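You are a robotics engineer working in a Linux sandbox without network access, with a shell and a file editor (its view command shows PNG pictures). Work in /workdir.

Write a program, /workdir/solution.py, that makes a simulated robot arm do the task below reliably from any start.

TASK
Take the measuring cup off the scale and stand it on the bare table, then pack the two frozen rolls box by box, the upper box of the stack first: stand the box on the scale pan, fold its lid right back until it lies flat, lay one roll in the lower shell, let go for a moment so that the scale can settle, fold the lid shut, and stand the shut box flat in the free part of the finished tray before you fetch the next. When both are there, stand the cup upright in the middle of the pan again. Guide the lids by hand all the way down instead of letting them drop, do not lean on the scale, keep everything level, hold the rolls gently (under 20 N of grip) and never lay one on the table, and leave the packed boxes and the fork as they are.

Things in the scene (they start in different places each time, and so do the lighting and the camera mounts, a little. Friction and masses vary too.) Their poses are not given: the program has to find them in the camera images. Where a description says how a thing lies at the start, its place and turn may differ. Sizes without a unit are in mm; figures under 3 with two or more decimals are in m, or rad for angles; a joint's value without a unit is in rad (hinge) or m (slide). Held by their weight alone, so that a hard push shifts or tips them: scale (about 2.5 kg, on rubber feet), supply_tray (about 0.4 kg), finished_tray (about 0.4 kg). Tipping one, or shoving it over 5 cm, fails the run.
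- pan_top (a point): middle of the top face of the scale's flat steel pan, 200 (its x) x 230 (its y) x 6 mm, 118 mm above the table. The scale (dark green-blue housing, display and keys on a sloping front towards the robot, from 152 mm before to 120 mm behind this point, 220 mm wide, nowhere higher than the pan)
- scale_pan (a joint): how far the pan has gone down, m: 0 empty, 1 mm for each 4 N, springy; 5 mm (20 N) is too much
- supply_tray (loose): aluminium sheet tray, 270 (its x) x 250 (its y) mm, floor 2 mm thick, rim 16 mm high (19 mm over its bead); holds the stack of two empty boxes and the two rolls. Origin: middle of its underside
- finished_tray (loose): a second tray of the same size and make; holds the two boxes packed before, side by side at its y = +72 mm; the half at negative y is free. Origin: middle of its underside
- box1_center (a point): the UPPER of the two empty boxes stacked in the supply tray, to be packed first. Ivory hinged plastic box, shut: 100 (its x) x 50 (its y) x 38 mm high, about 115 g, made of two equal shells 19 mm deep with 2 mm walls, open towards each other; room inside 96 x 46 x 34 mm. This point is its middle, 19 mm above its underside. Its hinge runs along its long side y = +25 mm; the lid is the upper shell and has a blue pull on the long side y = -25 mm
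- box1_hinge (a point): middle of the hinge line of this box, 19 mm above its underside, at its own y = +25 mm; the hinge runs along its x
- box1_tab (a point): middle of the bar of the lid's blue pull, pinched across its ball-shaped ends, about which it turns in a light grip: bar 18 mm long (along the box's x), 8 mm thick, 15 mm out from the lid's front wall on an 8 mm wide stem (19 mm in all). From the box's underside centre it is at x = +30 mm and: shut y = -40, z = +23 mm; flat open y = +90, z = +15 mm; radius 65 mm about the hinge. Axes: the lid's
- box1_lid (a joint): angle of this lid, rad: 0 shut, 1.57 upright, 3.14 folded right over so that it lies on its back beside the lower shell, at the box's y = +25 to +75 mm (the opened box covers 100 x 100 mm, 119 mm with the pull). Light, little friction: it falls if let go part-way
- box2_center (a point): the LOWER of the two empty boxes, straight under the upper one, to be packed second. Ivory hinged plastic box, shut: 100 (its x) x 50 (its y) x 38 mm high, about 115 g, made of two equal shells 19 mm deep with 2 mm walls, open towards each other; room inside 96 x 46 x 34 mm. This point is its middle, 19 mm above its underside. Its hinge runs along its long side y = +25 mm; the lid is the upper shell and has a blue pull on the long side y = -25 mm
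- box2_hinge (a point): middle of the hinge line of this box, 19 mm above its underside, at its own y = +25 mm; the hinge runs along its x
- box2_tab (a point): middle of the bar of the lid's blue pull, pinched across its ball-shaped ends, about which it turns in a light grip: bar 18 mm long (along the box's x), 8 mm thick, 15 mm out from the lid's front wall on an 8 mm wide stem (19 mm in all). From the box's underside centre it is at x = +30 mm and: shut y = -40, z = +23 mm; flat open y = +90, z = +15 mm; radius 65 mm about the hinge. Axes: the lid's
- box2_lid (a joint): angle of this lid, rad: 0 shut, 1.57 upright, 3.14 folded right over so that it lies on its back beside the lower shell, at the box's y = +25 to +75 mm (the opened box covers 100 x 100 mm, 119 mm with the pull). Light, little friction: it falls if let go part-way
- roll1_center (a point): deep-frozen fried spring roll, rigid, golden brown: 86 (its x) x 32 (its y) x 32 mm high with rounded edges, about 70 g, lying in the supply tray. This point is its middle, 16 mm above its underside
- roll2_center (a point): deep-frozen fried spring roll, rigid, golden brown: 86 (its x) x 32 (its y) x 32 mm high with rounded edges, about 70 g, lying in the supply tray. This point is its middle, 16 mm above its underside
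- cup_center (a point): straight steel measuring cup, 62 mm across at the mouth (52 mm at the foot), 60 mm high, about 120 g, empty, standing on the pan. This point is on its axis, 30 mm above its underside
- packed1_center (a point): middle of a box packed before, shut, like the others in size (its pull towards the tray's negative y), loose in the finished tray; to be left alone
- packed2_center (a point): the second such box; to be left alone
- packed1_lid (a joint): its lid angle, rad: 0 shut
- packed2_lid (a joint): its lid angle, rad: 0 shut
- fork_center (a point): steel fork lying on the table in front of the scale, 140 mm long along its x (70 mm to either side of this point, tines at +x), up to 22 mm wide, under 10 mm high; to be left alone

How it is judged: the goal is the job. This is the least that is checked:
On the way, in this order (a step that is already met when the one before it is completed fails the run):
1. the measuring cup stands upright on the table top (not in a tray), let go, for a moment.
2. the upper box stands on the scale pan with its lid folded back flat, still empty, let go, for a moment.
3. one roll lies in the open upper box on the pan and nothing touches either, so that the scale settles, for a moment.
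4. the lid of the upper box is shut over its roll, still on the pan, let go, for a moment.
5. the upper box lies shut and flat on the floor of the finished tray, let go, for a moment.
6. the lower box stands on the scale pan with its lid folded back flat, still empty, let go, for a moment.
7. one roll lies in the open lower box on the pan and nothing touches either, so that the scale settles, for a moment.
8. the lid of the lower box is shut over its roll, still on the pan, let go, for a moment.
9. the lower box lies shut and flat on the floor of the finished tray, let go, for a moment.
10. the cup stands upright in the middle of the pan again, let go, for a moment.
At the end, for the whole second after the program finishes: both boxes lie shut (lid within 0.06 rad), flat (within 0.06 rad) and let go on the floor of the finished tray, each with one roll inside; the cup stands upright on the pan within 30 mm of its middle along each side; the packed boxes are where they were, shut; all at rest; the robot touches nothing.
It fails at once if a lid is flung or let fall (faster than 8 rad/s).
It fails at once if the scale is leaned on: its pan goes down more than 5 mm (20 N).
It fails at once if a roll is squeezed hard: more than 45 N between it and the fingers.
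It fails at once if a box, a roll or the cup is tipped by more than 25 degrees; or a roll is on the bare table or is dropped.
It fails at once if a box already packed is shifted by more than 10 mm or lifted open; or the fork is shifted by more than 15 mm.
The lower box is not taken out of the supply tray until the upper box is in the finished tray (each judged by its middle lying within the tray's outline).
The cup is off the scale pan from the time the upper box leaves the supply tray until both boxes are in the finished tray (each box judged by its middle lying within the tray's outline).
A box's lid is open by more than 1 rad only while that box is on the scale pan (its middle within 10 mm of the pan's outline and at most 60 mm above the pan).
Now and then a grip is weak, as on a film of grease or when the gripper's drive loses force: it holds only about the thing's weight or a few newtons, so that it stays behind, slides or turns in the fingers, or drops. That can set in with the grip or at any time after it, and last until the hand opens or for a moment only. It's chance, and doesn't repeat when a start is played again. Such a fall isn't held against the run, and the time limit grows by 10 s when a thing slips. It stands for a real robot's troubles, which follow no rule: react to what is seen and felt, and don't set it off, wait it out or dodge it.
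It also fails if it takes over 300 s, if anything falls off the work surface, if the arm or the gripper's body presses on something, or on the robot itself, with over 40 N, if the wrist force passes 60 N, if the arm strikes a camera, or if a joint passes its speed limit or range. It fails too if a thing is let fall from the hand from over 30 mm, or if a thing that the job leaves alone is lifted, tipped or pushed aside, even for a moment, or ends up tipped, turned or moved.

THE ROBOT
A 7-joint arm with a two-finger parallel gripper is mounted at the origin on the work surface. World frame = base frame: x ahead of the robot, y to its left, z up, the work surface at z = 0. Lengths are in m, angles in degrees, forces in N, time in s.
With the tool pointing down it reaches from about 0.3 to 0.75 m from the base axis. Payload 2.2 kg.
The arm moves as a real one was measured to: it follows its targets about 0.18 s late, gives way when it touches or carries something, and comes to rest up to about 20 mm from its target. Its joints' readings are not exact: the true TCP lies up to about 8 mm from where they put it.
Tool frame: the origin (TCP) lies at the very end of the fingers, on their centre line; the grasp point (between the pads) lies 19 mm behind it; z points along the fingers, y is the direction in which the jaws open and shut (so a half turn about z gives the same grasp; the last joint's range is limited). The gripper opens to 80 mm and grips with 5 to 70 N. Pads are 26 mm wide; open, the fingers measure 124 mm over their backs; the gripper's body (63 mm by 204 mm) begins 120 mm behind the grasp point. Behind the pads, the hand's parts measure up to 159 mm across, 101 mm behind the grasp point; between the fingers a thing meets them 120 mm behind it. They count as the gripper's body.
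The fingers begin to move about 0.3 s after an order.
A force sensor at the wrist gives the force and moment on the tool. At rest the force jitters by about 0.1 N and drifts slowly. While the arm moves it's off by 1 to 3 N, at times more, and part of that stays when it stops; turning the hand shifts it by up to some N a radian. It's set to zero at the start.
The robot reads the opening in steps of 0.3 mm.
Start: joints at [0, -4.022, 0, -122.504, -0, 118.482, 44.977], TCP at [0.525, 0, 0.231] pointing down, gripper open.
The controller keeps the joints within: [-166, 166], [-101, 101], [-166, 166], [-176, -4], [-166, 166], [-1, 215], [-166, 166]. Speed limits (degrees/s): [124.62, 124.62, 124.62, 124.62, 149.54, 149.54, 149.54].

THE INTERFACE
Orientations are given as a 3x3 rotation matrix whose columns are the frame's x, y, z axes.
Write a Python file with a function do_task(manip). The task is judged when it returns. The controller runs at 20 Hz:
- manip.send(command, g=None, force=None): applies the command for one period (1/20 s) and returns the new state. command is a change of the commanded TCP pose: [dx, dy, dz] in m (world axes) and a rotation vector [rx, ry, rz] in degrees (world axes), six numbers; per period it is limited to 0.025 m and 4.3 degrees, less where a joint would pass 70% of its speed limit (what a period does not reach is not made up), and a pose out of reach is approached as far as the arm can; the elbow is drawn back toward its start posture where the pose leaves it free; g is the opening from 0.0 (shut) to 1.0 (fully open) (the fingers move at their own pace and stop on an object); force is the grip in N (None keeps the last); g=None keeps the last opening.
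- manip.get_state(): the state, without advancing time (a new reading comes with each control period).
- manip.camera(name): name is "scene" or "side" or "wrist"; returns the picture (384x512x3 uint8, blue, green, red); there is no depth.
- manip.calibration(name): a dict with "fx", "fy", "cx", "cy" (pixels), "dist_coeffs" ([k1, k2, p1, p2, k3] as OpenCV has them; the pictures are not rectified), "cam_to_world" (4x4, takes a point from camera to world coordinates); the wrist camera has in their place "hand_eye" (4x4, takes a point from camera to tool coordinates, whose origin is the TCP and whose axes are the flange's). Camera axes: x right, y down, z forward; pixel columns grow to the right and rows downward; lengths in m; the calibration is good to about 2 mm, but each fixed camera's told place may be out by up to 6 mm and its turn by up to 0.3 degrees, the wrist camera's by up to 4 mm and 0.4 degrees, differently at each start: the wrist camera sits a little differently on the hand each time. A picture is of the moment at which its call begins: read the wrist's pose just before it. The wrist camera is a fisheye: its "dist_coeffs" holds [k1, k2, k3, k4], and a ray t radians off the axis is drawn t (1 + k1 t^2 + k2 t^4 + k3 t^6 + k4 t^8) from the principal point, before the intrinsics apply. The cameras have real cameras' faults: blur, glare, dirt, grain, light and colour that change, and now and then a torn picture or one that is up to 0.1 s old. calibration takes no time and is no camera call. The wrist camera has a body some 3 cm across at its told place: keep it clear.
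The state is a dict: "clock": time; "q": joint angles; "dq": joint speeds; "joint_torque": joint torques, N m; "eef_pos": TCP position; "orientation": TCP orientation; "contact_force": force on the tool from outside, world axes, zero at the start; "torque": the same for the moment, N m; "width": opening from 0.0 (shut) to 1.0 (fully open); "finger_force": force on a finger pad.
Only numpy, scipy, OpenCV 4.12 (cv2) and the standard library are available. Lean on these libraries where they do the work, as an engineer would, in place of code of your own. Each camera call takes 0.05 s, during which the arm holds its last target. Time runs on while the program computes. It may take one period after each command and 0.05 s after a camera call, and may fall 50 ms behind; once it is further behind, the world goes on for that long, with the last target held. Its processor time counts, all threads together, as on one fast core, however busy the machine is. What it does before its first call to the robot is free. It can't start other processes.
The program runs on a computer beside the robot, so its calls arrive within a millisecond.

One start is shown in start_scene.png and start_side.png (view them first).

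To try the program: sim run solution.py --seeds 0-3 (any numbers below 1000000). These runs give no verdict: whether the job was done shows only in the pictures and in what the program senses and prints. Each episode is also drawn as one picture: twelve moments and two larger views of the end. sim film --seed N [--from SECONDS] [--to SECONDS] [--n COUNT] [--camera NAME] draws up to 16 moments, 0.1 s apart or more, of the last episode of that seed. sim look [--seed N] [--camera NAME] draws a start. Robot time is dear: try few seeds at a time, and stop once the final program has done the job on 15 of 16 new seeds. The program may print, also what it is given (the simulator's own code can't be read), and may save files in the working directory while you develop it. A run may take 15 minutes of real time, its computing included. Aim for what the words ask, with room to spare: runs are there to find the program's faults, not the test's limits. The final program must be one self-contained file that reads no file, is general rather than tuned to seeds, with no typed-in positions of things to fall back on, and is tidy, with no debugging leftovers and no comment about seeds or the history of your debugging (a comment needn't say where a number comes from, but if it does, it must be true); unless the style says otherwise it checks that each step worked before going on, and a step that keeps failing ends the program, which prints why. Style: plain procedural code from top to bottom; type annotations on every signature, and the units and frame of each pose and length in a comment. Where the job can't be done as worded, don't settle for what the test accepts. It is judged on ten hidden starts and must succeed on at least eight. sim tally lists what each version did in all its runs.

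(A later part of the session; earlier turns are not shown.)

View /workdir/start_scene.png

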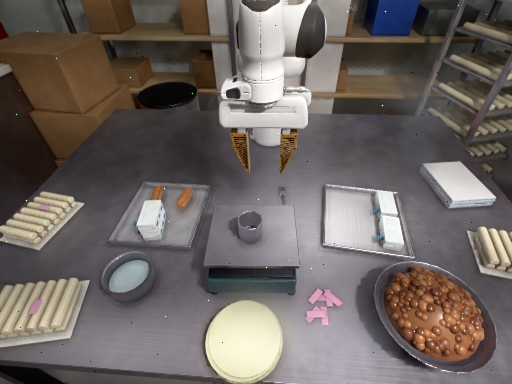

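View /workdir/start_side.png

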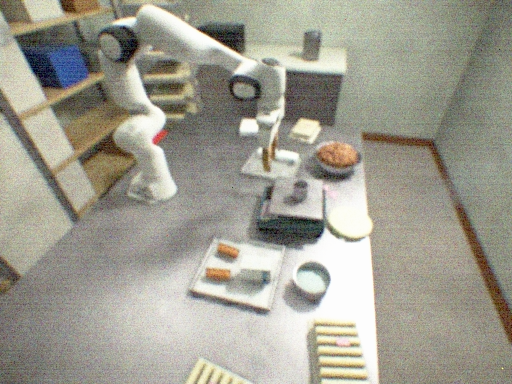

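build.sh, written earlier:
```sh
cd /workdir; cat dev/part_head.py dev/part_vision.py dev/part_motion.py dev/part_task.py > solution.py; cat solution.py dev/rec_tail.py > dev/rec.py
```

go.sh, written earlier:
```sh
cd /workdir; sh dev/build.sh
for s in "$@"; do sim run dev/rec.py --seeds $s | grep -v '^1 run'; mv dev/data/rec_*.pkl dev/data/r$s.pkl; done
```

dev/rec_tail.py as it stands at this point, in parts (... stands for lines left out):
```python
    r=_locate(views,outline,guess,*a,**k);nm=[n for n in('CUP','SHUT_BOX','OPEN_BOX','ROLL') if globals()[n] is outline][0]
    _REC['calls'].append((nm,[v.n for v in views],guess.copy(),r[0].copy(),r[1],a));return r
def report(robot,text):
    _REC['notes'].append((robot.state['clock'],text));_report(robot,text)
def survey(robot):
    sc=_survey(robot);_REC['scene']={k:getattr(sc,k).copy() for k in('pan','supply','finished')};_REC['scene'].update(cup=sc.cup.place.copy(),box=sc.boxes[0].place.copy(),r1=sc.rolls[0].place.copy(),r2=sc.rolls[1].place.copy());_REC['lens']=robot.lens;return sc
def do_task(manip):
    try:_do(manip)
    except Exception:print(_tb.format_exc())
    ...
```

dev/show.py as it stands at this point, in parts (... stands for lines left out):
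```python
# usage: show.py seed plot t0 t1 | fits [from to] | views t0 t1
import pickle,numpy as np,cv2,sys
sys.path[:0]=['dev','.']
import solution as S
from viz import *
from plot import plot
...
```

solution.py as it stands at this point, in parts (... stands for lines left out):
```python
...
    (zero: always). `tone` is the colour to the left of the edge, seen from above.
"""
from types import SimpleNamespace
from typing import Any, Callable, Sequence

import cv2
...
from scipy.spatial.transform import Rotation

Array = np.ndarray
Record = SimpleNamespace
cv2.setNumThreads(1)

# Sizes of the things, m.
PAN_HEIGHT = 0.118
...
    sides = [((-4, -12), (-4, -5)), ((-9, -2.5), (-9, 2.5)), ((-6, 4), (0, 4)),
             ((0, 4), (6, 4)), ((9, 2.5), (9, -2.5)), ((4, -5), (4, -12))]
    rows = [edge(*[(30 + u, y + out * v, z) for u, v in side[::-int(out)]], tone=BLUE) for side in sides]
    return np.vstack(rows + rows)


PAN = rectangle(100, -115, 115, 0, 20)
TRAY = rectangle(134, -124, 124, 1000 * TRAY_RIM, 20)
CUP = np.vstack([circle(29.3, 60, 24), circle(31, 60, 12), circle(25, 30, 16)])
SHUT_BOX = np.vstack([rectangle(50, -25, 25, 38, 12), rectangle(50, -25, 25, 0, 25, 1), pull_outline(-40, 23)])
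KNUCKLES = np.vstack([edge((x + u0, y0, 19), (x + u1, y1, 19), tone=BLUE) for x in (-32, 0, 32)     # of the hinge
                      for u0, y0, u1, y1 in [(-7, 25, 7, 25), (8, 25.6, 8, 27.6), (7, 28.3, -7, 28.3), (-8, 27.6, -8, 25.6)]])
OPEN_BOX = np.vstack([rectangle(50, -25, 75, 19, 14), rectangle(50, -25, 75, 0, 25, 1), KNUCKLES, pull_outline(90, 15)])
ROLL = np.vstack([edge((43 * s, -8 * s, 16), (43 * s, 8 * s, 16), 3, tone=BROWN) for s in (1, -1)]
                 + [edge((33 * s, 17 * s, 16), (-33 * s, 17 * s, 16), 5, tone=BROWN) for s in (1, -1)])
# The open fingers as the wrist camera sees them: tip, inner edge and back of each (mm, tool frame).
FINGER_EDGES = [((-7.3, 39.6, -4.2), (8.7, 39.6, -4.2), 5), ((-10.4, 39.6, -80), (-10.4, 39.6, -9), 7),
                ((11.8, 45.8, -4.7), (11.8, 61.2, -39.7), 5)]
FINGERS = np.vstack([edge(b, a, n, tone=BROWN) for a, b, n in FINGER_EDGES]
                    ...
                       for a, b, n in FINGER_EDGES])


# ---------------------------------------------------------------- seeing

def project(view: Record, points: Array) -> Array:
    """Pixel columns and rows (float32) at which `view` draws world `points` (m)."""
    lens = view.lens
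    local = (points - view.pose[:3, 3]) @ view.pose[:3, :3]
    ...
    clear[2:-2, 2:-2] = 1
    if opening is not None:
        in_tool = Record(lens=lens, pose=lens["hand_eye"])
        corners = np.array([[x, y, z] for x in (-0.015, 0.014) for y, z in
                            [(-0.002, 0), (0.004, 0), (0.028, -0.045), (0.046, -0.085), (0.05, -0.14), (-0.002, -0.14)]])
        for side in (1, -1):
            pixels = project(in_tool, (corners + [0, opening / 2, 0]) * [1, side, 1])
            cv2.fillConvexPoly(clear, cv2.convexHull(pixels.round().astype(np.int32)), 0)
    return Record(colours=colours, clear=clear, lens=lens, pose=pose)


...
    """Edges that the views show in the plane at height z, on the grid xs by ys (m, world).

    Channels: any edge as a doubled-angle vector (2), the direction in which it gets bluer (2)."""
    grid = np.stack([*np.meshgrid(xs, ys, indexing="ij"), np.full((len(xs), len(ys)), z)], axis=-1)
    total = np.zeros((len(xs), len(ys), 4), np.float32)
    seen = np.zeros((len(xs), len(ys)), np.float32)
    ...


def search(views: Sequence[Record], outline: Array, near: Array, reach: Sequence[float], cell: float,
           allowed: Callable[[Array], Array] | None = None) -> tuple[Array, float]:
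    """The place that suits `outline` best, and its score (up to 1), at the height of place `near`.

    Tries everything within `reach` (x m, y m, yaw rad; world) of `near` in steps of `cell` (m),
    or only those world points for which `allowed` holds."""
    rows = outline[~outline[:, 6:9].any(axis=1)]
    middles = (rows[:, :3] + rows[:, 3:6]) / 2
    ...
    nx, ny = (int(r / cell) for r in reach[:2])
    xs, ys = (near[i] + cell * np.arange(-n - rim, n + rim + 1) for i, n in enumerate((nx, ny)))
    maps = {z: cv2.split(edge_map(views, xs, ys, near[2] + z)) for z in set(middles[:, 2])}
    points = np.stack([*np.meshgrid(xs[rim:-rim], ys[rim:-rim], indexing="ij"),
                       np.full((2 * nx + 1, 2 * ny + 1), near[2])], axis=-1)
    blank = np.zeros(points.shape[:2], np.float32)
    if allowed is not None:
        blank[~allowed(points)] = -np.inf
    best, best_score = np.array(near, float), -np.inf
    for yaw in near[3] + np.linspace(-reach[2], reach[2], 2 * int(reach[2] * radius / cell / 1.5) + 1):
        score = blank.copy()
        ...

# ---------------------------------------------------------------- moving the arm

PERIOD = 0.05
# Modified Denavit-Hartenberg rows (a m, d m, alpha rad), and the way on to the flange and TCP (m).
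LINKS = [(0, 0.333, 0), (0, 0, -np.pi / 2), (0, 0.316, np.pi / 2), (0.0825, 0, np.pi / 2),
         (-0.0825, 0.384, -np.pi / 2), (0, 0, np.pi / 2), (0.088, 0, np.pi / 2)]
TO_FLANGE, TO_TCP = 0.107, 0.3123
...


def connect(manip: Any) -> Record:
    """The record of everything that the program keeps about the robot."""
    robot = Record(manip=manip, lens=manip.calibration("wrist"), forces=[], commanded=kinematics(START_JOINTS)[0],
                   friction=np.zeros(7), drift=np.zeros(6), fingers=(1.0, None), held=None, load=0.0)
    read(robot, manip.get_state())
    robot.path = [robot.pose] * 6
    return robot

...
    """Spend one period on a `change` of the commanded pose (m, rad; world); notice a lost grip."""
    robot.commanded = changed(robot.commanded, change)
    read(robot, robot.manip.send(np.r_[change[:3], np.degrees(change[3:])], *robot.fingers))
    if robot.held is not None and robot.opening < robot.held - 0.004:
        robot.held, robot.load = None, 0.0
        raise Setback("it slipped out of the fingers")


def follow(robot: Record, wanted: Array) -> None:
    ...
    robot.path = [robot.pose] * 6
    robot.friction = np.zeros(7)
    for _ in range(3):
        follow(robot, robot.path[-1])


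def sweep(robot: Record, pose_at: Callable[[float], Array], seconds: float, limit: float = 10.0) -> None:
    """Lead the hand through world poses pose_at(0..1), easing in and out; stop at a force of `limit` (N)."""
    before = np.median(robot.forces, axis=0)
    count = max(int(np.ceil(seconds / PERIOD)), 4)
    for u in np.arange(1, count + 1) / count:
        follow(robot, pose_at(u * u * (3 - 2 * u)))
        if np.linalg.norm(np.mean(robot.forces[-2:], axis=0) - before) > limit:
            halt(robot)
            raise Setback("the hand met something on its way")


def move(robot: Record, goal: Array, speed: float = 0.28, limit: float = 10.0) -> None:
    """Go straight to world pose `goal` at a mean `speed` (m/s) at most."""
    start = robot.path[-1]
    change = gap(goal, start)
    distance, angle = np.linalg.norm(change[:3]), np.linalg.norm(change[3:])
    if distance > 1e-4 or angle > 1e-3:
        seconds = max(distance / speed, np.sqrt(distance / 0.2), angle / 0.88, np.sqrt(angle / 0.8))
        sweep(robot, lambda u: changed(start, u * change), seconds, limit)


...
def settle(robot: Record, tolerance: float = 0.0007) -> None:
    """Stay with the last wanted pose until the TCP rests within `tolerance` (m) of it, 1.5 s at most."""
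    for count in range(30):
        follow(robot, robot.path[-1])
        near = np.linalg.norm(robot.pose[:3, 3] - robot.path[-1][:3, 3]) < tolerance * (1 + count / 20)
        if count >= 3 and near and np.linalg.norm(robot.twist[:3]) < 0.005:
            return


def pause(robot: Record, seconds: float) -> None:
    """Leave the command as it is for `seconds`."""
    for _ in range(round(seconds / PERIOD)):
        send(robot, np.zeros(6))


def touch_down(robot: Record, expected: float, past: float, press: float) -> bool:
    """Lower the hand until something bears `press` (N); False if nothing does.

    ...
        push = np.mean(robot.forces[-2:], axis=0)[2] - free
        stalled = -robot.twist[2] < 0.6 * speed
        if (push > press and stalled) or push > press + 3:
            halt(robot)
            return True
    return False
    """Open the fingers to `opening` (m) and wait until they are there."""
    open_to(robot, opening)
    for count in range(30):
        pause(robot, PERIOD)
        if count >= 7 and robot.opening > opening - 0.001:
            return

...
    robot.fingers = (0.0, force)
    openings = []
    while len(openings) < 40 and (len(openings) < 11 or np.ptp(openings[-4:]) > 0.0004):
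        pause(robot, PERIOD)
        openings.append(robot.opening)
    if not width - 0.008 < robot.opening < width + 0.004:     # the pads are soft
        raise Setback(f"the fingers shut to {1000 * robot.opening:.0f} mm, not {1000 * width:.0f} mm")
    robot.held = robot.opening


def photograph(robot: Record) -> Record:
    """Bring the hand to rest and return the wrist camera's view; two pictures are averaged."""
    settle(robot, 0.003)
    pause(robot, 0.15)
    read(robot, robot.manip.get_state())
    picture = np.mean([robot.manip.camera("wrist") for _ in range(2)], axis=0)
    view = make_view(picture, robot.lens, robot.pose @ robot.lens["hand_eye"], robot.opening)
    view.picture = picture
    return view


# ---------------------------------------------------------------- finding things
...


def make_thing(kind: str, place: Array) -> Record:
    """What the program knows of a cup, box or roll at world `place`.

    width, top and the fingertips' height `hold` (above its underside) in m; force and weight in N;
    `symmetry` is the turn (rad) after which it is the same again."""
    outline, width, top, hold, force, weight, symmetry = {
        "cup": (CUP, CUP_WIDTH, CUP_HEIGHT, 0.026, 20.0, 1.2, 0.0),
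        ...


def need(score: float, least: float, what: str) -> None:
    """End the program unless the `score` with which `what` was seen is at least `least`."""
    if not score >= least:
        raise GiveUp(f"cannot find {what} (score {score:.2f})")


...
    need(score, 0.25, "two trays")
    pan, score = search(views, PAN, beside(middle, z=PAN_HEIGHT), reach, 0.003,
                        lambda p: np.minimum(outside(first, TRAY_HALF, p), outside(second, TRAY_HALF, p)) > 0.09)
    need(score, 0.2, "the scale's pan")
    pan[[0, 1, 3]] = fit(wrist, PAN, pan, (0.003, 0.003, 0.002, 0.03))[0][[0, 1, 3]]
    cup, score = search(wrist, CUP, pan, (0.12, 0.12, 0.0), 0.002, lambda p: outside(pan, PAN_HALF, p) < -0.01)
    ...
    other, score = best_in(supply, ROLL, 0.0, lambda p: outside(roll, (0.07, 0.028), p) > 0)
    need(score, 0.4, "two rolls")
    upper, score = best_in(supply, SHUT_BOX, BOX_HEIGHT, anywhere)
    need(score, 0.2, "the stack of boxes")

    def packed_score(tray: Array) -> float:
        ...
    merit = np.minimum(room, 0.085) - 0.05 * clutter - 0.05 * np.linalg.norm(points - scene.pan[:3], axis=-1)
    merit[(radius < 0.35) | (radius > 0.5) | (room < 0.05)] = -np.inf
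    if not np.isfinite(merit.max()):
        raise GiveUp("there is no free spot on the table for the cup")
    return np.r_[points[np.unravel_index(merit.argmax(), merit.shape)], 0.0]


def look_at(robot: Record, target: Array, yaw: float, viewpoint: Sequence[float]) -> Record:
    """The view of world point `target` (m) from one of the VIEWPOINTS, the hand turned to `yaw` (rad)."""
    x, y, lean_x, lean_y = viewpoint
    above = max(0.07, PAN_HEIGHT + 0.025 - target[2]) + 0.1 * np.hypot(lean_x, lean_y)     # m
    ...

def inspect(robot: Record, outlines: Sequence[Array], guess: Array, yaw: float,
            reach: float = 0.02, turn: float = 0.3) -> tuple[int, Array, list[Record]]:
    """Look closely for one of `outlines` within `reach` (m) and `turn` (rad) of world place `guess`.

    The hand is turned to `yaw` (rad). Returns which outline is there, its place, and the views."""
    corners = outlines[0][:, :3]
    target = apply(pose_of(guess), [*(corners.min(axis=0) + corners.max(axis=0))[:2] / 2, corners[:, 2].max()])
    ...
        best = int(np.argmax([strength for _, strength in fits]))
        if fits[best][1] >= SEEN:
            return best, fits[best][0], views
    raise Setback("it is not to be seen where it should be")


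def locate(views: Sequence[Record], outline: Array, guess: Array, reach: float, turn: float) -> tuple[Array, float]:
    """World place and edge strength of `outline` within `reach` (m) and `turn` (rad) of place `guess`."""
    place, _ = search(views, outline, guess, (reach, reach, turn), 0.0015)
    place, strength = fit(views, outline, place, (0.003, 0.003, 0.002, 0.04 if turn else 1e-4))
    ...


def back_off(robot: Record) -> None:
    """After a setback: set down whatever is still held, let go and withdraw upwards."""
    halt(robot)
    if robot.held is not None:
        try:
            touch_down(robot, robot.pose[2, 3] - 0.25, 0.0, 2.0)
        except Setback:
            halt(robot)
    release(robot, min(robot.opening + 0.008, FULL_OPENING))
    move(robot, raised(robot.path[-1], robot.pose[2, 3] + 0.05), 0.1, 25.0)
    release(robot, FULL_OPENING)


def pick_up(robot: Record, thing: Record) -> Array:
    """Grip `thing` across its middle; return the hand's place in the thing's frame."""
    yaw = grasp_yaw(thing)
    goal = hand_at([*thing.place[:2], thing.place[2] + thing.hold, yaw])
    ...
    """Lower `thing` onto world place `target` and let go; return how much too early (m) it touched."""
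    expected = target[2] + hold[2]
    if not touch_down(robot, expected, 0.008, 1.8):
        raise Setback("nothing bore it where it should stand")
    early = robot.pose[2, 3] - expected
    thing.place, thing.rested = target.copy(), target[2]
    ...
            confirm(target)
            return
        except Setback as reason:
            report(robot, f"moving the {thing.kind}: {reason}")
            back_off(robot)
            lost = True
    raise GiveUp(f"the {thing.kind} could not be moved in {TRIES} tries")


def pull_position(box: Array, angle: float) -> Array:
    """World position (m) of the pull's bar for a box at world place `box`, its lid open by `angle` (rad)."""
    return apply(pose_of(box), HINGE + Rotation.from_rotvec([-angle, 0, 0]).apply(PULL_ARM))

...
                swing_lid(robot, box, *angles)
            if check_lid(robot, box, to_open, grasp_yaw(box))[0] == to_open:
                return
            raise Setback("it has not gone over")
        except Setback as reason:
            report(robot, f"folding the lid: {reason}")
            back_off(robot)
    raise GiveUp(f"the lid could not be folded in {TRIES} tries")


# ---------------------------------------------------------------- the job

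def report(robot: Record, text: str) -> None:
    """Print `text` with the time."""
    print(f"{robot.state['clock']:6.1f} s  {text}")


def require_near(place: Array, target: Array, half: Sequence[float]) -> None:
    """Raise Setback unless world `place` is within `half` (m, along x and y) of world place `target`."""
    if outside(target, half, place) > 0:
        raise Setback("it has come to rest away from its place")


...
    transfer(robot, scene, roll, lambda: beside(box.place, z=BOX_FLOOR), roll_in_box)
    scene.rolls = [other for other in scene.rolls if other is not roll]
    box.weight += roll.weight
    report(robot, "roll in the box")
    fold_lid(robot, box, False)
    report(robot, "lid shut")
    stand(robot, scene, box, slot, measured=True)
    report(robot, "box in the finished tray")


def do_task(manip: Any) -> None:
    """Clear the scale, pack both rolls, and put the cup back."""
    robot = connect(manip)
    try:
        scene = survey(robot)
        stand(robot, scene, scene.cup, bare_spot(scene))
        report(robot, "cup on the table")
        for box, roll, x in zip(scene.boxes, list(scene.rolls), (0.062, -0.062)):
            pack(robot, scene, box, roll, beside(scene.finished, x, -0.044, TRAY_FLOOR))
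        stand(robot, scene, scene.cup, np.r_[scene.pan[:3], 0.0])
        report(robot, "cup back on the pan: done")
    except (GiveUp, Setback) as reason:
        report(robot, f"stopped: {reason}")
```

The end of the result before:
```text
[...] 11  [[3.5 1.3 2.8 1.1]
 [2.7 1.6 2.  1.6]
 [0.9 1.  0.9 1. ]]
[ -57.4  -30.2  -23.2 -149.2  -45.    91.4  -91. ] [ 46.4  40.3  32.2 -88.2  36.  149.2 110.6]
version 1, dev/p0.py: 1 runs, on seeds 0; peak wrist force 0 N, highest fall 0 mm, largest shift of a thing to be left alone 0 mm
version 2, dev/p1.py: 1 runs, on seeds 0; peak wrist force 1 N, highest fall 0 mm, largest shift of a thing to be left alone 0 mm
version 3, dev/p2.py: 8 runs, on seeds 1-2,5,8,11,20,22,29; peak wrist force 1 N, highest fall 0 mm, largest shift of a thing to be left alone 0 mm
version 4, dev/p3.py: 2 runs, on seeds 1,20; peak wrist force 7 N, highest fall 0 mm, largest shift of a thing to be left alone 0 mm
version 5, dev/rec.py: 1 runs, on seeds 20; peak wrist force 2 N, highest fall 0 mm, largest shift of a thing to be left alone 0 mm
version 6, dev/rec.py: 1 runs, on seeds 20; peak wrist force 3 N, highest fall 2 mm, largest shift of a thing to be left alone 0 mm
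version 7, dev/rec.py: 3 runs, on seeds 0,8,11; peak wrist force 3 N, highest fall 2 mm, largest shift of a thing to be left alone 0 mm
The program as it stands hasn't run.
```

```bash
cd /workdir; cat > dev/part_task.py <<'E'


# ---------------------------------------------------------------- finding things

CLEAR_HEIGHT = 0.205      # m, world: a TCP this high passes over everything, the cup on the pan too
LOOK_RADII = (0.34, 0.70)     # m from the base axis: where the hand looks down from
SEEN = 0.35               # edge strength from which a fit is believed
# Where the camera looks from: shift (m) along the thing's y, and lean (rad) about its x and y.
VIEWPOINTS = [(-0.05, 0.0, 0.0), (0.0, 0.0, 0.0), (0.0, 0.0, -0.3), (0.0, 0.3, 0.2)]


def report(robot: Record, text: str) -> None:
    """Print `text` with the time."""
    print(f"{robot.state['clock']:6.1f} s  {text}")


def make_thing(kind: str, place: Array) -> Record:
    """What the program knows of a cup, box or roll at world `place`.

    `width`, `top` and the fingertips' height `hold` (both above its underside) are in m, `force`
    and `weight` in N; after a turn of `symmetry` (rad) it looks the same, 0 if it is round."""
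    outline, width, top, hold, force, weight, symmetry = {
        "cup": (CUP, CUP_WIDTH, CUP_HEIGHT, 0.026, 20.0, 1.2, 0.0),
        "box": (SHUT_BOX, BOX_WIDTH, BOX_HEIGHT, 0.007, 20.0, 1.1, 2 * np.pi),
        "roll": (ROLL, ROLL_WIDTH, ROLL_WIDTH, 0.010, 10.0, 0.7, np.pi)}[kind]
    return Record(kind=kind, place=place, outline=outline, width=width, top=top, hold=hold, force=force,
                  weight=weight, symmetry=symmetry, is_open=False)


def need(score: float, least: float, what: str) -> None:
    """End the program unless the `score` with which `what` was seen is at least `least`."""
    if not score >= least:
        raise GiveUp(f"cannot find {what} (score {score:.2f})")


def overview(robot: Record) -> tuple[list[Record], Record]:
    """Calibrate the wrist camera; return its views from the start and from high up, and the scene camera's."""
    start = robot.pose
    shots = [photograph(robot)]
    for forward in (-0.11, 0.03):     # m along the world's x from the start pose
        move(robot, hand_at([start[0, 3] + forward, start[1, 3], 0.41, 0.0]))
        shots.append(photograph(robot))
    told = robot.lens["hand_eye"]
    robot.lens, strength = calibrate_wrist([shot.picture for shot in shots], robot.lens)
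    need(strength, SEEN, "the fingers in the wrist camera's pictures")
    correction = np.linalg.inv(told) @ robot.lens["hand_eye"]
    wrist = [make_view(shot.picture, robot.lens, shot.pose @ correction, FULL_OPENING) for shot in shots]
    lens = robot.manip.calibration("scene")
    return wrist, make_view(robot.manip.camera("scene"), lens, lens["cam_to_world"])


def search_tray(views: Sequence[Record], tray: Array, outline: Array, z: float,
                avoid: Sequence[Area] = ()) -> tuple[Array, float]:
    """Best world place and score of `outline`, z (m) above the floor of the tray at world place `tray`."""
    return search(views, outline, beside(tray, z=TRAY_FLOOR + z), (0.13, 0.13, np.pi), 0.0025,
                  (tray, np.subtract(TRAY_HALF, 0.015)), avoid)


def find_packed(views: Sequence[Record], tray: Array) -> tuple[list[Array], float]:
    """World places and summed score of two boxes at the positive y of world place `tray`."""
    found = [search(views, SHUT_BOX, beside(tray, x, 0.072, TRAY_FLOOR), (0.02, 0.012, 0.1), 0.002)
             for x in (-0.057, 0.057)]
    return [place for place, _ in found], sum(score for _, score in found)


def survey(robot: Record) -> Record:
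    """Look over the table; return the world places of the pan and the trays, and the things to move."""
    wrist, fixed = overview(robot)
    high = wrist[1:]
    middle, reach = np.array([0.525, 0, 0, 0]), (0.225, 0.52, 0.5)     # m, m, rad, world: the arm's reach
    first, _ = search(high + [fixed], TRAY, middle, reach, 0.003)
    second, score = search(high + [fixed], TRAY, middle, reach, 0.003, None, [(first, np.add(TRAY_HALF, 0.11))])
    need(score, 0.25, "two trays")
    trays = [(tray, np.add(TRAY_HALF, 0.09)) for tray in (first, second)]
    pan, score = search(wrist + [fixed], PAN, beside(middle, z=PAN_HEIGHT), reach, 0.003, None, trays)
    need(score, 0.15, "the scale's pan")
    pan = fit(wrist, PAN, pan, (0.003, 0.003, 0.002, 0.03))[0]
    pan[2] = PAN_HEIGHT
    cup, score = search(wrist, CUP, pan, (0.12, 0.12, 0.0), 0.002, (pan, np.subtract(PAN_HALF, 0.01)))
    need(score, 0.15, "the cup")

    (roll, score), (rival, rival_score) = (search_tray(high, tray, ROLL, 0.0) for tray in (first, second))
    supply, finished, roll = (first, second, roll) if score > rival_score else (second, first, rival)
    other, score = search_tray(high, supply, ROLL, 0.0, [(roll, (0.07, 0.028))])
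    need(score, 0.3, "two rolls")
    upper, score = search_tray(high, supply, SHUT_BOX, BOX_HEIGHT)
    need(score, 0.15, "the stack of boxes")
    packed, score = find_packed(high, finished)
    turned, turned_score = find_packed(high, beside(finished, turn=np.pi))
    if turned_score > score:
        finished, packed = beside(finished, turn=np.pi), turned
    need(max(score, turned_score), 0.3, "the boxes packed before")
    return Record(pan=pan, supply=supply, finished=finished, packed=packed, views=[high[0], fixed],
                  cup=make_thing("cup", cup), rolls=[make_thing("roll", roll), make_thing("roll", other)],
                  boxes=[make_thing("box", upper), make_thing("box", beside(upper, z=-BOX_HEIGHT))])


def bare_spot(scene: Record) -> Array:
    """A world place on the table for the cup: within reach, clear of everything and free of edges."""
    xs, ys = np.arange(0.12, 0.5, 0.004), np.arange(-0.5, 0.5, 0.004)     # m, world
    points = grid_points(xs, ys, 0.0)
    scale_and_fork = (beside(scene.pan, -0.14), (0.26, 0.16))
    room = np.min([outside(*area, points) for area in
                   [(scene.supply, TRAY_HALF), (scene.finished, TRAY_HALF), scale_and_fork]], axis=0)
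    edges = edge_map(scene.views, xs, ys, 0.0)
    clutter = cv2.blur(np.hypot(edges[..., 0], edges[..., 1]), (25, 25))
    radius = np.hypot(points[..., 0], points[..., 1])
    merit = np.minimum(room, 0.085) - 0.05 * clutter - 0.1 * np.linalg.norm(points - scene.pan[:3], axis=-1)
    merit[(radius < 0.375) | (radius > 0.5) | (room < 0.05)] = -np.inf
    if not np.isfinite(merit.max()):
        raise GiveUp("there is no free spot on the table for the cup")
    return np.r_[points[np.unravel_index(merit.argmax(), merit.shape)], 0.0]


def view_from(robot: Record, goal: Array, low: float) -> Record:
    """The view from world pose `goal`, brought within LOOK_RADII; a short way is crossed at height `low` (m)."""
    goal = goal.copy()
    radius = np.linalg.norm(goal[:2, 3])
    goal[:2, 3] *= np.clip(radius, *LOOK_RADII) / radius
    far = np.linalg.norm(goal[:2, 3] - robot.path[-1][:2, 3]) > 0.16
    travel(robot, goal, CLEAR_HEIGHT if far else low)
    return photograph(robot)


def look_at(robot: Record, target: Array, yaw: float, viewpoint: Sequence[float]) -> Record:
    """The view of world point `target` (m) from one of the VIEWPOINTS, the hand turned to `yaw` (rad)."""
    shift, lean_x, lean_y = viewpoint
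    above = max(0.07, PAN_HEIGHT + 0.025 - target[2]) + 0.1 * np.hypot(lean_x, lean_y)     # m
    frame = pose_of([*target, yaw]) @ changed(np.eye(4), np.array([0, 0, 0, lean_x, lean_y, 0]))
    return view_from(robot, frame @ hand_at([-0.062, shift, above, 0.0]), target[2] + 0.025)


def locate(views: Sequence[Record], outline: Array, guess: Array, reach: float, turn: float) -> tuple[Array, float]:
    """World place and edge strength of `outline` within `reach` (m) and `turn` (rad) of place `guess`."""
    place, _ = search(views, outline, guess, (reach, reach, turn), 0.0015)
    place, strength = fit(views, outline, place, (0.003, 0.003, 0.002, 0.04 if turn else 1e-4))
    place[2] = guess[2]
    return place, strength


def inspect(robot: Record, outlines: Sequence[Array], guess: Array, yaw: float,
            reach: float, turn: float) -> tuple[Array, Array, list[Record]]:
    """Look closely for one of `outlines` within `reach` (m) and `turn` (rad) of world place `guess`.

    The hand is turned to `yaw` (rad). Returns the outline that is there, its place, and the views."""
    corners = outlines[0][:, :3]
    low, high = corners.min(axis=0), corners.max(axis=0)
    target = apply(pose_of(guess), [*(low + high)[:2] / 2, high[2]])
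    views = [look_at(robot, target, yaw, VIEWPOINTS[0])]
    for viewpoint in VIEWPOINTS[1:]:
        views.append(look_at(robot, target, yaw, viewpoint))
        places, strengths = zip(*(locate(views, outline, guess, reach, turn) for outline in outlines))
        best = int(np.argmax(strengths))
        if strengths[best] >= SEEN:
            return outlines[best], places[best], views
    raise Setback("it is not to be seen where it should be")


def measure(robot: Record, thing: Record) -> None:
    """Measure thing.place (world) from close by, the hand turned as for gripping it."""
    turn = 0.3 if thing.symmetry else 0.0
    thing.place = inspect(robot, [thing.outline], thing.place, hand_yaw(thing.place[3]), 0.02, turn)[1]


def measure_box(robot: Record, box: Record, expect_open: bool, for_pull: bool) -> list[Record]:
    """Measure box.place (world) and box.is_open, the hand turned for the pull or the box; return the views."""
    outlines = [OPEN_BOX, SHUT_BOX] if expect_open else [SHUT_BOX, OPEN_BOX]
    yaw = hand_yaw(box.place[3] + (np.pi / 2 if for_pull else 0.0))
    outline, box.place, views = inspect(robot, outlines, box.place, yaw, 0.03, 0.5)
    box.is_open = outline is OPEN_BOX
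    return views


def find_again(robot: Record, scene: Record, thing: Record) -> None:
    """Search from high up around thing.place (world), on every surface that it may have come to rest on."""
    x, y = thing.place[:2]
    views = [view_from(robot, hand_at([x + dx, y + dy, 0.33, 0.0]), CLEAR_HEIGHT)
             for dx, dy in ((-0.10, -0.04), (0.0, 0.04))]     # m, world axes
    others = [other.place for other in scene.boxes + scene.rolls if other.kind == thing.kind and other is not thing]
    others += scene.packed if thing.kind == "box" else []
    heights = [TRAY_FLOOR, PAN_HEIGHT] + ([TRAY_FLOOR + BOX_HEIGHT] if thing is scene.boxes[0] else [])
    place, score = thing.place, 0.0
    for z in heights:
        pan = (scene.pan, PAN_HALF)
        avoid = [(other, (0.07, 0.8 * thing.width)) for other in others if abs(other[2] - z) < 0.01]
        inside = {TRAY_FLOOR: None, PAN_HEIGHT: pan}.get(z, (scene.boxes[1].place, (0.05, 0.03)))
        found = search(views, thing.outline, np.array([x, y, z, 0.0]), (0.2, 0.2, thing.symmetry / 2), 0.0025,
                       inside, avoid + ([] if inside else [pan]))
        if found[1] > score:
            place, score = found
    if score < 0.2:
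        raise Setback("it is lost from sight")
    if place[2] == TRAY_FLOOR and min(outside(tray, TRAY_HALF, place) for tray in (scene.supply, scene.finished)) > 0:
        place[2] = 0.0
    if thing.kind == "cup" and place[2] < PAN_HEIGHT and abs(within(scene.pan, place)[0]) < 0.16:
        place[3] = scene.pan[3] + np.pi / 2     # beside the scale, the jaws open along its side
    thing.place = place


# ---------------------------------------------------------------- handling things

TRIES = 4
PINCH_DEPTH = 0.005       # m from the fingertips to the pull's bar
PINCH_OFFSET = 0.0012     # m by which the pads' middle keeps farther from the lid's wall than the bar is
FOLD_LEAN = 0.78          # rad: the hand leans with the lid, so that the pads' corners miss its wall


def back_off(robot: Record) -> None:
    """After a setback: set down whatever is still held, let go and withdraw upwards."""
    try:
        halt(robot)
        if robot.held is not None:
            touch_down(robot, 0.0, 0.0, 1.8)
    except Setback:
        halt(robot)
    release(robot, min(robot.opening + 0.006, FULL_OPENING))
    move(robot, raised(robot.path[-1], robot.pose[2, 3] + 0.05), 0.1, 25.0)
    release(robot, FULL_OPENING)


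def pick_up(robot: Record, thing: Record) -> Array:
    """Grip `thing` across its middle; return the hand's place in the thing's frame."""
    place, yaw = thing.place, hand_yaw(thing.place[3])
    goal = hand_at([place[0], place[1], place[2] + thing.hold, yaw])
    open_to(robot, thing.width + 0.018)
    move(robot, raised(goal, place[2] + thing.top + 0.012))
    settle(robot, 0.0015)
    try:
        move(robot, goal, 0.06, 5.0)
    except Setback:
        if robot.pose[2, 3] > place[2] + thing.top - 0.011:     # a little short is still deep enough
            raise
        move(robot, raised(goal, robot.pose[2, 3] + 0.002))
    settle(robot)
    grip(robot, thing.width, thing.force)
    robot.load = thing.weight
    along, _, up = within(place, robot.pose[:3, 3])
    return np.array([along, 0.0, up, yaw - place[3]])


def carry(robot: Record, thing: Record, hold: Array, target: Array) -> None:
    """Carry `thing`, held with the hand at `hold` in its frame, to world place `target` and let go."""
    goal = beside(target, *hold)
    if abs(wrap(goal[3] - hand_yaw(goal[3]))) > 1:     # out of the wrist's range: end for end will do
        target = beside(target, turn=np.pi)
        goal = beside(target, *hold)
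    start = robot.path[-1]
    height = PAN_HEIGHT + hold[2] + (0.045 if thing.kind == "roll" else 0.03)     # m, world: clears the scale
    try:
        move(robot, raised(start, height))
        if grip_is_weak(robot):
            move(robot, raised(start, start[2, 3] + 0.025), 0.15, 5.0)
            raise Setback("the grip has gone weak")
        travel(robot, hand_at(goal + [0, 0, 0.035, 0]), height)
        settle(robot, 0.001)
        if not touch_down(robot, goal[2], 0.02, 1.8):
            raise Setback("nothing bore it where it should stand")
    except Setback:
        thing.place[:2] = robot.pose[:2, 3]
        raise
    thing.place = target.copy()
    release(robot, robot.opening + (0.004 if thing.kind == "roll" else 0.014))
    move(robot, raised(robot.path[-1], max(target[2] + thing.top + 0.015, robot.pose[2, 3] + 0.03)), 0.1)
    open_to(robot, FULL_OPENING)


def has_arrived(robot: Record, thing: Record, target: Array, into: Record | None) -> bool:
    """Look whether `thing` rests at world place `target`, or in the lower shell of box `into` if given."""
    if into is not None:
        views = measure_box(robot, into, True, True)
        place, strength = locate(views, ROLL, beside(into.place, z=BOX_FLOOR), 0.02, 0.3)
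        target, half = into.place, (0.0065, 0.009)     # m, box frame
        if strength < SEEN:
            return False
        thing.place = place
    elif thing.kind == "box" and target[2] == PAN_HEIGHT:
        measure_box(robot, thing, False, True)
        half = (0.015, 0.015)
    else:
        measure(robot, thing)
        half = (0.010, 0.010)
    square = not thing.symmetry or abs(wrap(thing.place[3] - target[3], np.pi)) < 0.2
    return bool(square and outside(target, half, thing.place) < 0)


def transfer(robot: Record, scene: Record, thing: Record, target: Array,
             into: Record | None = None, measured: bool = False) -> None:
    """Move `thing` to world place `target`, which is in the open box `into` if that is given.

    `measured` says that thing.place comes from a close look just taken."""
    for attempt in range(TRIES):
        try:
            if attempt:
                if into is not None:
                    measure_box(robot, into, True, False)
                    target = beside(into.place, z=BOX_FLOOR)
                find_again(robot, scene, thing)
                if np.linalg.norm((thing.place - target)[:3]) < 0.012 and has_arrived(robot, thing, target, into):
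                    return
            if attempt or not measured:
                measure(robot, thing)
            carry(robot, thing, pick_up(robot, thing), target)
            if has_arrived(robot, thing, target, into):
                return
            raise Setback("it has come to rest away from its place")
        except Setback as reason:
            report(robot, f"moving the {thing.kind}: {reason}")
            back_off(robot)
    raise GiveUp(f"the {thing.kind} could not be moved in {TRIES} tries")


def pull_position(box: Array, angle: float) -> Array:
    """World position (m) of the pull's bar for a box at world place `box`, its lid open by `angle` (rad)."""
    return apply(pose_of(box), HINGE + Rotation.from_rotvec([-angle, 0, 0]).apply(PULL_ARM))


def swing_pose(box: Array, start: float, end: float, share: float) -> Array:
    """The hand's world pose when `share` of the lid's way from angle `start` to `end` (rad) is done.

    `box` is the box's world place."""
    along, across = pose_of(box)[:3, :2].T
    lean = -np.sign(end - start) * FOLD_LEAN * share * along
    bar_to_tcp = -np.cos(start) * PINCH_OFFSET * across - [0, 0, PINCH_DEPTH]
    position = pull_position(box, start + share * (end - start)) + Rotation.from_rotvec(lean).apply(bar_to_tcp)
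    return changed(hand_at([*position, hand_yaw(box[3] + np.pi / 2)]), np.r_[0, 0, 0, lean])


def swing_lid(robot: Record, box: Array, start: float, end: float) -> None:
    """Lead the lid of the box at world place `box` from angle `start` until it rests at `end` (rad)."""
    pinch = swing_pose(box, start, end, 0.0)
    open_to(robot, PULL_LENGTH + 0.016)
    move(robot, raised(pinch, box[2] + BOX_HEIGHT + 0.008))
    settle(robot, 0.001)
    move(robot, pinch, 0.05, 5.0)
    settle(robot, 0.0005)
    grip(robot, PULL_LENGTH, 5.0)
    sweep(robot, [swing_pose(box, start, end, 0.975 * share) for share in ease(4.0)], 12.0)
    settle(robot, 0.0015)
    touch_down(robot, swing_pose(box, start, end, 1.0)[2, 3], 0.004, 1.2)
    release(robot, PULL_LENGTH + 0.014)
    move(robot, robot.path[-1] @ pose_of([0, 0, -0.045, 0]), 0.1)
    open_to(robot, FULL_OPENING)


def pull_rise(views: Sequence[Record], box: Array) -> float:
    """How far (m) the pull stands above where a shut lid has it, for the box at world place `box`."""
    return float(fit(views, SHUT_PULL, box, (0.003, 0.003, 0.006, 1e-4))[0][2] - box[2])


def fold_lid(robot: Record, box: Record, to_open: bool) -> None:
    """Fold the lid of `box`, which has just been measured, open or shut, and see that it is so."""
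    for attempt in range(TRIES):
        try:
            if attempt:
                measure_box(robot, box, not to_open, True)
            if box.is_open != to_open:
                swing_lid(robot, box.place, *((0.0, np.pi) if to_open else (np.pi, 0.0)))
            views = measure_box(robot, box, to_open, False)
            if box.is_open != to_open:
                raise Setback("it has not gone over")
            if not to_open and pull_rise(views, box.place) > 0.0055:
                raise Setback("it stands ajar")
            return
        except Setback as reason:
            report(robot, f"folding the lid: {reason}")
            back_off(robot)
    raise GiveUp(f"the lid could not be folded in {TRIES} tries")


# ---------------------------------------------------------------- the job

def pack(robot: Record, scene: Record, box: Record, slot: Array) -> None:
    """Pack the next roll into `box` on the scale and stand the box at world place `slot`."""
    transfer(robot, scene, box, beside(scene.pan, -0.02, -0.025))     # opened, it covers the pan's middle
    report(robot, "box on the pan")
    fold_lid(robot, box, True)
    report(robot, "lid open")
    roll = scene.rolls.pop(0)
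    transfer(robot, scene, roll, beside(box.place, z=BOX_FLOOR), into=box)
    box.weight += roll.weight
    report(robot, "roll in the box")
    fold_lid(robot, box, False)
    report(robot, "lid shut")
    transfer(robot, scene, box, slot, measured=True)
    report(robot, "box in the finished tray")


def do_task(manip: Any) -> None:
    """Clear the scale, pack both rolls, and put the cup back."""
    robot = connect(manip)
    try:
        scene = survey(robot)
        transfer(robot, scene, scene.cup, bare_spot(scene))
        report(robot, "cup on the table")
        for box, x in zip(scene.boxes, (0.062, -0.062)):     # m, finished tray's frame, in its free half
            pack(robot, scene, box, beside(scene.finished, x, -0.044, TRAY_FLOOR))
        transfer(robot, scene, scene.cup, scene.pan)
        report(robot, "cup back on the pan: done")
    except (GiveUp, Setback) as reason:
        report(robot, f"stopped: {reason}")
E
python3 - <<'E'
def sub(fn,pairs):
    s=open(fn).read()
    for a,b in pairs:
        assert a in s,(fn,a)
        s=s.replace(a,b)
    open(fn,'w').write(s)
sub('dev/part_head.py',[("Any, Callable, Sequence","Any, Sequence"),("Record = SimpleNamespace\n","Record = SimpleNamespace\nArea = tuple[Array, Sequence[float]]     # a level rectangle: its world place and half sizes (m)\n")])
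sub('dev/part_vision.py',[
("def wrap(",'''def grid_points(xs: Array, ys: Array, z: float) -> Array:
    """The world points (m) of the grid xs by ys at height z."""
    return np.stack(np.broadcast_arrays(xs[:, None], ys[None, :], z), axis=-1)


def wrap('''),
('np.stack([*np.meshgrid(xs, ys, indexing="ij"), np.full((len(xs), len(ys)), z)], axis=-1)','grid_points(xs, ys, z)'),
("allowed: Callable[[Array], Array] | None = None)","inside: Area | None = None, avoid: Sequence[Area] = ())"),
("    or only those world points for which `allowed` holds.","    with the thing's middle in the area `inside`, if given, and in none of the areas to `avoid`."),
('''np.stack([*np.meshgrid(xs[rim:-rim], ys[rim:-rim], indexing="ij"),
                       np.full((2 * nx + 1, 2 * ny + 1), near[2])], axis=-1)''','grid_points(xs[rim:-rim], ys[rim:-rim], near[2])'),
('''    if allowed is not None:
        blank[~allowed(points)] = -np.inf
''','''    if inside is not None:
        blank[outside(*inside, points) > 0] = -np.inf
    for area in avoid:
        blank[outside(*area, points) < 0] = -np.inf
'''),
("Record(colours=colours,","Record(picture=picture, colours=colours,"),
("SHUT_BOX = np.vstack([rectangle(50, -25, 25, 38, 12), rectangle(50, -25, 25, 0, 25, 1), pull_outline(-40, 23)])","SHUT_PULL = pull_outline(-40, 23)\nSHUT_BOX = np.vstack([rectangle(50, -25, 25, 38, 12), rectangle(50, -25, 25, 0, 25, 1), SHUT_PULL])"),
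('''KNUCKLES = np.vstack([edge((x + u0, y0, 19), (x + u1, y1, 19), tone=BLUE) for x in (-32, 0, 32)     # of the hinge
                      for u0, y0, u1, y1 in [(-7, 25, 7, 25), (8, 25.6, 8, 27.6), (7, 28.3, -7, 28.3), (-8, 27.6, -8, 25.6)]])
OPEN_BOX = np.vstack([rectangle(50, -25, 75, 19, 14), rectangle(50, -25, 75, 0, 25, 1), KNUCKLES, pull_outline(90, 15)])
''','''KNUCKLE_SIDES = [(-7, 25, 7, 25), (8, 25.6, 8, 27.6), (7, 28.3, -7, 28.3), (-8, 27.6, -8, 25.6)]
KNUCKLES = np.vstack([edge((x + x0, y0, 19), (x + x1, y1, 19), tone=BLUE)     # the hinge's three blue knuckles
                      for x in (-32, 0, 32) for x0, y0, x1, y1 in KNUCKLE_SIDES])
OPEN_BOX = np.vstack([rectangle(50, -25, 75, 19, 14), rectangle(50, -25, 75, 0, 25, 1),
                      KNUCKLES, pull_outline(90, 15)])
'''),
("PAN = rectangle(100","# The numbers below are in mm, each in its thing's own frame.\nPAN = rectangle(100"),
("    return np.vstack(rows + rows)","    return np.vstack(rows + rows)     # counted twice: its colour shows even where glare hides the box"),
('''        corners = np.array([[x, y, z] for x in (-0.015, 0.014) for y, z in
                            [(-0.002, 0), (0.004, 0), (0.028, -0.045), (0.046, -0.085), (0.05, -0.14), (-0.002, -0.14)]])
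''','''        corners = np.array([[x, y, z] for x in (-0.015, 0.014) for y, z in FINGER_SHAPE])
'''),
("FINGER_EDGES = [","FINGER_EDGES = ["),
("\n\n\n# ---------------------------------------------------------------- seeing","""
# What a finger hides, generously: (y from its pad, z) in m, tool frame.
FINGER_SHAPE = [(-0.002, 0), (0.004, 0), (0.028, -0.045), (0.046, -0.085), (0.05, -0.14), (-0.002, -0.14)]


# ---------------------------------------------------------------- seeing"""),
])
sub('dev/part_motion.py',[
("fingers=(1.0, None), held=None, load=0.0)","fingers=(1.0, None), held=None, load=0.0, weak=0)"),
('''    if robot.held is not None and robot.opening < robot.held - 0.004:
        robot.held, robot.load = None, 0.0
        raise Setback("it slipped out of the fingers")
''','''    if robot.held is not None:
        robot.weak = robot.weak + 1 if robot.state["finger_force"] < robot.fingers[1] / 2 else 0
        if robot.opening < robot.held - PAD_GIVE - 0.001:
            robot.held, robot.load = None, 0.0
            raise Setback("it slipped out of the fingers")


def grip_is_weak(robot: Record) -> bool:
    """Whether the fingers have pressed with under half their force for the last 0.2 s."""
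    return robot.weak * PERIOD >= 0.2
'''),
("PERIOD = 0.05\n","PERIOD = 0.05\nPAD_GIVE = 0.008     # m by which the fingers may shut past a thing's width, as the pads are soft\n"),
('''def sweep(robot: Record, pose_at: Callable[[float], Array], seconds: float, limit: float = 10.0) -> None:
    """Lead the hand through world poses pose_at(0..1), easing in and out; stop at a force of `limit` (N)."""
    before = np.median(robot.forces, axis=0)
    count = max(int(np.ceil(seconds / PERIOD)), 4)
    for u in np.arange(1, count + 1) / count:
        follow(robot, pose_at(u * u * (3 - 2 * u)))
''','''def ease(seconds: float) -> Array:
    """The share of a move of `seconds` that is done after each period, with a soft start and end."""
    count = max(int(np.ceil(seconds / PERIOD)), 4)
    time = np.arange(1, count + 1) / count
    return time * time * (3 - 2 * time)


def sweep(robot: Record, poses: Sequence[Array], limit: float) -> None:
    """Lead the hand through world `poses`, one each period; stop at a force of `limit` (N)."""
    before = np.median(robot.forces, axis=0)
    for pose in poses:
        follow(robot, pose)
'''),
("sweep(robot, lambda u: changed(start, u * change), seconds, limit)","sweep(robot, [changed(start, share * change) for share in ease(seconds)], limit)"),
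('at a mean `speed` (m/s) at most."""','at a mean `speed` (m/s) at most; stop at a force of `limit` (N)."""'),
('''def pause(robot: Record, seconds: float) -> None:
    """Leave the command as it is for `seconds`."""
    for _ in range(round(seconds / PERIOD)):
        send(robot, np.zeros(6))


''',''),
('''            halt(robot)
            return True''','''            robot.path = [raised(robot.path[-1], robot.pose[2, 3])] * 6
            return True'''),
('''        pause(robot, PERIOD)
        if count >= 7''','''        follow(robot, robot.path[-1])
        if count >= 7'''),
('''        pause(robot, PERIOD)
        openings''','''        follow(robot, robot.path[-1])
        openings'''),
("width - 0.008 < robot.opening < width + 0.004:     # the pads are soft","width - PAD_GIVE < robot.opening < width + 0.004:"),
("    robot.held = robot.opening\n",'''    if robot.state["finger_force"] < force / 2:
        raise Setback("the grip is weak")
    robot.held, robot.weak = width, 0
'''),
('''    pause(robot, 0.15)
    read(robot, robot.manip.get_state())
''','''    for _ in range(3):     # a picture may be 0.1 s old
        send(robot, np.zeros(6))
'''),
('''    view = make_view(picture, robot.lens, robot.pose @ robot.lens["hand_eye"], robot.opening)
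    view.picture = picture
    return view
''','''    return make_view(picture, robot.lens, robot.pose @ robot.lens["hand_eye"], robot.opening)
'''),
('''    """The record of everything that the program keeps about the robot."""''','''    """The record of everything that the program keeps about the robot.

    `commanded` is the world pose last commanded and `path` the last wanted ones; `friction` is the way
    each joint is being pushed (-1 to 1) and `drift` the summed error (m, rad); `fingers` is the order
    to the gripper; `held` is the width (m) and `load` the weight (N) of what is gripped."""'''),
])
s=open('dev/rec_tail.py').read()
s=s.replace("def do_task(manip):","""_touch,_need,_rise,_search=touch_down,need,pull_rise,search
_REC.update(touch=[],need=[],rise=[],search=[])
def touch_down(robot,expected,past,press):
    r=_touch(robot,expected,past,press);_REC['touch'].append((robot.state['clock'],r,robot.pose[2,3]-expected,press));return r
def need(score,least,what):
    _REC['need'].append((what,score));_need(score,least,what)
def pull_rise(v,b):
    r=_rise(v,b);_REC['rise'].append(r);return r
def search(views,outline,near,reach,*a):
    r=_search(views,outline,near,reach,*a)
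    if reach[0]==.2:print('      find_again',np.round(r[0],3),round(r[1],2))
    return r
def do_task(manip):""").replace("_REC['notes'].append((robot.state['clock'],text));_report(robot,text)","_REC['notes'].append((robot.state['clock'],text))\n    if ':' in text:_report(robot,text)")
open('dev/rec_tail.py','w').write(s)
E
cat >> dev/show.py <<'E'
    q=np.array([s['q'] for s in L]);lim=np.array([[-166,-101,-166,-176,-166,-1,-166],[166,101,166,-4,166,215,166]])
    print('   joint margin %.0f'%min((q-lim[0]).min(),(lim[1]-q).min()),'survey',[round(s,2) for w,s in R['need']],'rise',np.array(R['rise'])*1e3,'touch',' '.join(('L' if p<1.5 else '')+('%.1f'%(e*1e3))+('' if r else '!') for t,r,e,p in R['touch']))
E
cat > dev/fault_tail.py <<'E'


# ---- fault injection: open the fingers briefly during chosen grips (development only)
_FAULTS=FAULTS;_G=dict(n=0,t=None);_grip2,_send2=grip,send
def grip(robot,width,force):
    _grip2(robot,width,force);_G['n']+=1;_G['t']=robot.state['clock']+_FAULTS[_G['n']] if _G['n'] in _FAULTS else None;_G['k']=0;_G['w']=width
def send(robot,change):
    keep=robot.fingers
    if _G['t'] is not None and robot.state['clock']>=_G['t'] and robot.held is not None:
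        if _G['k']==0:print('   inject at',round(robot.state['clock'],1),np.round(robot.pose[:3,3],3))
        robot.fingers=((_G['w']+.002)/.08,keep[1]);_G['k']+=1
        if _G['k']>=7:_G['t']=None
    try:_send2(robot,change)
    finally:robot.fingers=keep
E
cat > dev/fault.sh <<'E'
cd /workdir; sh dev/build.sh; (cat dev/rec.py; sed "s/=FAULTS;/=$2;/" dev/fault_tail.py) > dev/fault.py
sim run dev/fault.py --seeds $1 | grep -v '^1 run'; mv dev/data/rec_*.pkl dev/data/r$1.pkl; python3 dev/show.py $1 sum
E
sh dev/build.sh; awk 'length>120{print FILENAME": "FNR}' solution.py; python3 -c "import solution"; sh dev/go.sh 22; python3 dev/show.py 22 plot 55 85
```

View /workdir/dev/a.png

```text
seed 22: ran (195.77 s, 2.12 s of it while the program computed)
  peaks (forces smoothed over 0.04 s; joint_speed as a share of its limit): {'wrist_N': 9.61, 'joint_speed': 0.67}
  printed:
     134.2 s  folding the lid: it is not to be seen where it should be
     165.5 s  moving the roll: it is not to be seen where it should be
     177.8 s  moving the roll: it is not to be seen where it should be
     185.5 s  moving the roll: it is not to be seen where it should be
     192.7 s  moving the roll: it is not to be seen where it should be
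     194.5 s  stopped: the roll could not be moved in 4 tries
seed 22 drawn, picture: /workdir/pics/film_18_22.png
  grip odd 56.8-62.1 ff 10.0 10.0 w 30.8 30.8 n low 0 first []
  grip odd 119.8-125.7 ff 5.0 13.9 w 12.6 12.9 n low 73 first [119.8]
  grip odd 151.5-157.7 ff 10.0 10.0 w 30.8 30.8 n low 0 first []
   CU0.69(0.8,0.3) CU0.62(-0.0,-1.0) SH1.03(0.1,-0.4) SH1.59(-0.1,1.4) OP0.38 OP1.25(1.4,0.8) SH0.52(4.6,0.2) RO0.77(0.5,-3.1) OP1.30(-0.7,1.1) SH0.60(-1.9,5.4) RO0.86(-0.3,-1.6) SH1.37(0.8,-2.6) OP0.29 SH1.15(0.7,0.4) SH1.14(1.3,0.5) SH1.61(-0.2,1.3) OP0.38 OP0.24 SH0.07 OP0.05* SH0.06* OP0.03* SH0.05* SH0.20 OP0.42 OP0.39 SH0.16 RO0.76(2.1,5.1) OP0.31 SH0.21 OP0.23* SH0.23* OP0.15* SH0.09* OP0.32 SH0.07 OP0.23* SH0.15* OP0.16* SH0.16* OP0.30 SH0.32 OP0.23* SH0.16* OP0.14* SH0.17* OP0.30 SH0.31 OP0.24* SH0.17* OP0.16* SH0.17*
   joint margin 24 survey [1.18, 0.74, 0.54, 0.68, 0.73, 0.83, 1.4] rise [1.3] touch -0.7 -0.1 L-1.4 0.0 L0.2 2.3 -0.6 L11.8 -2.1
```

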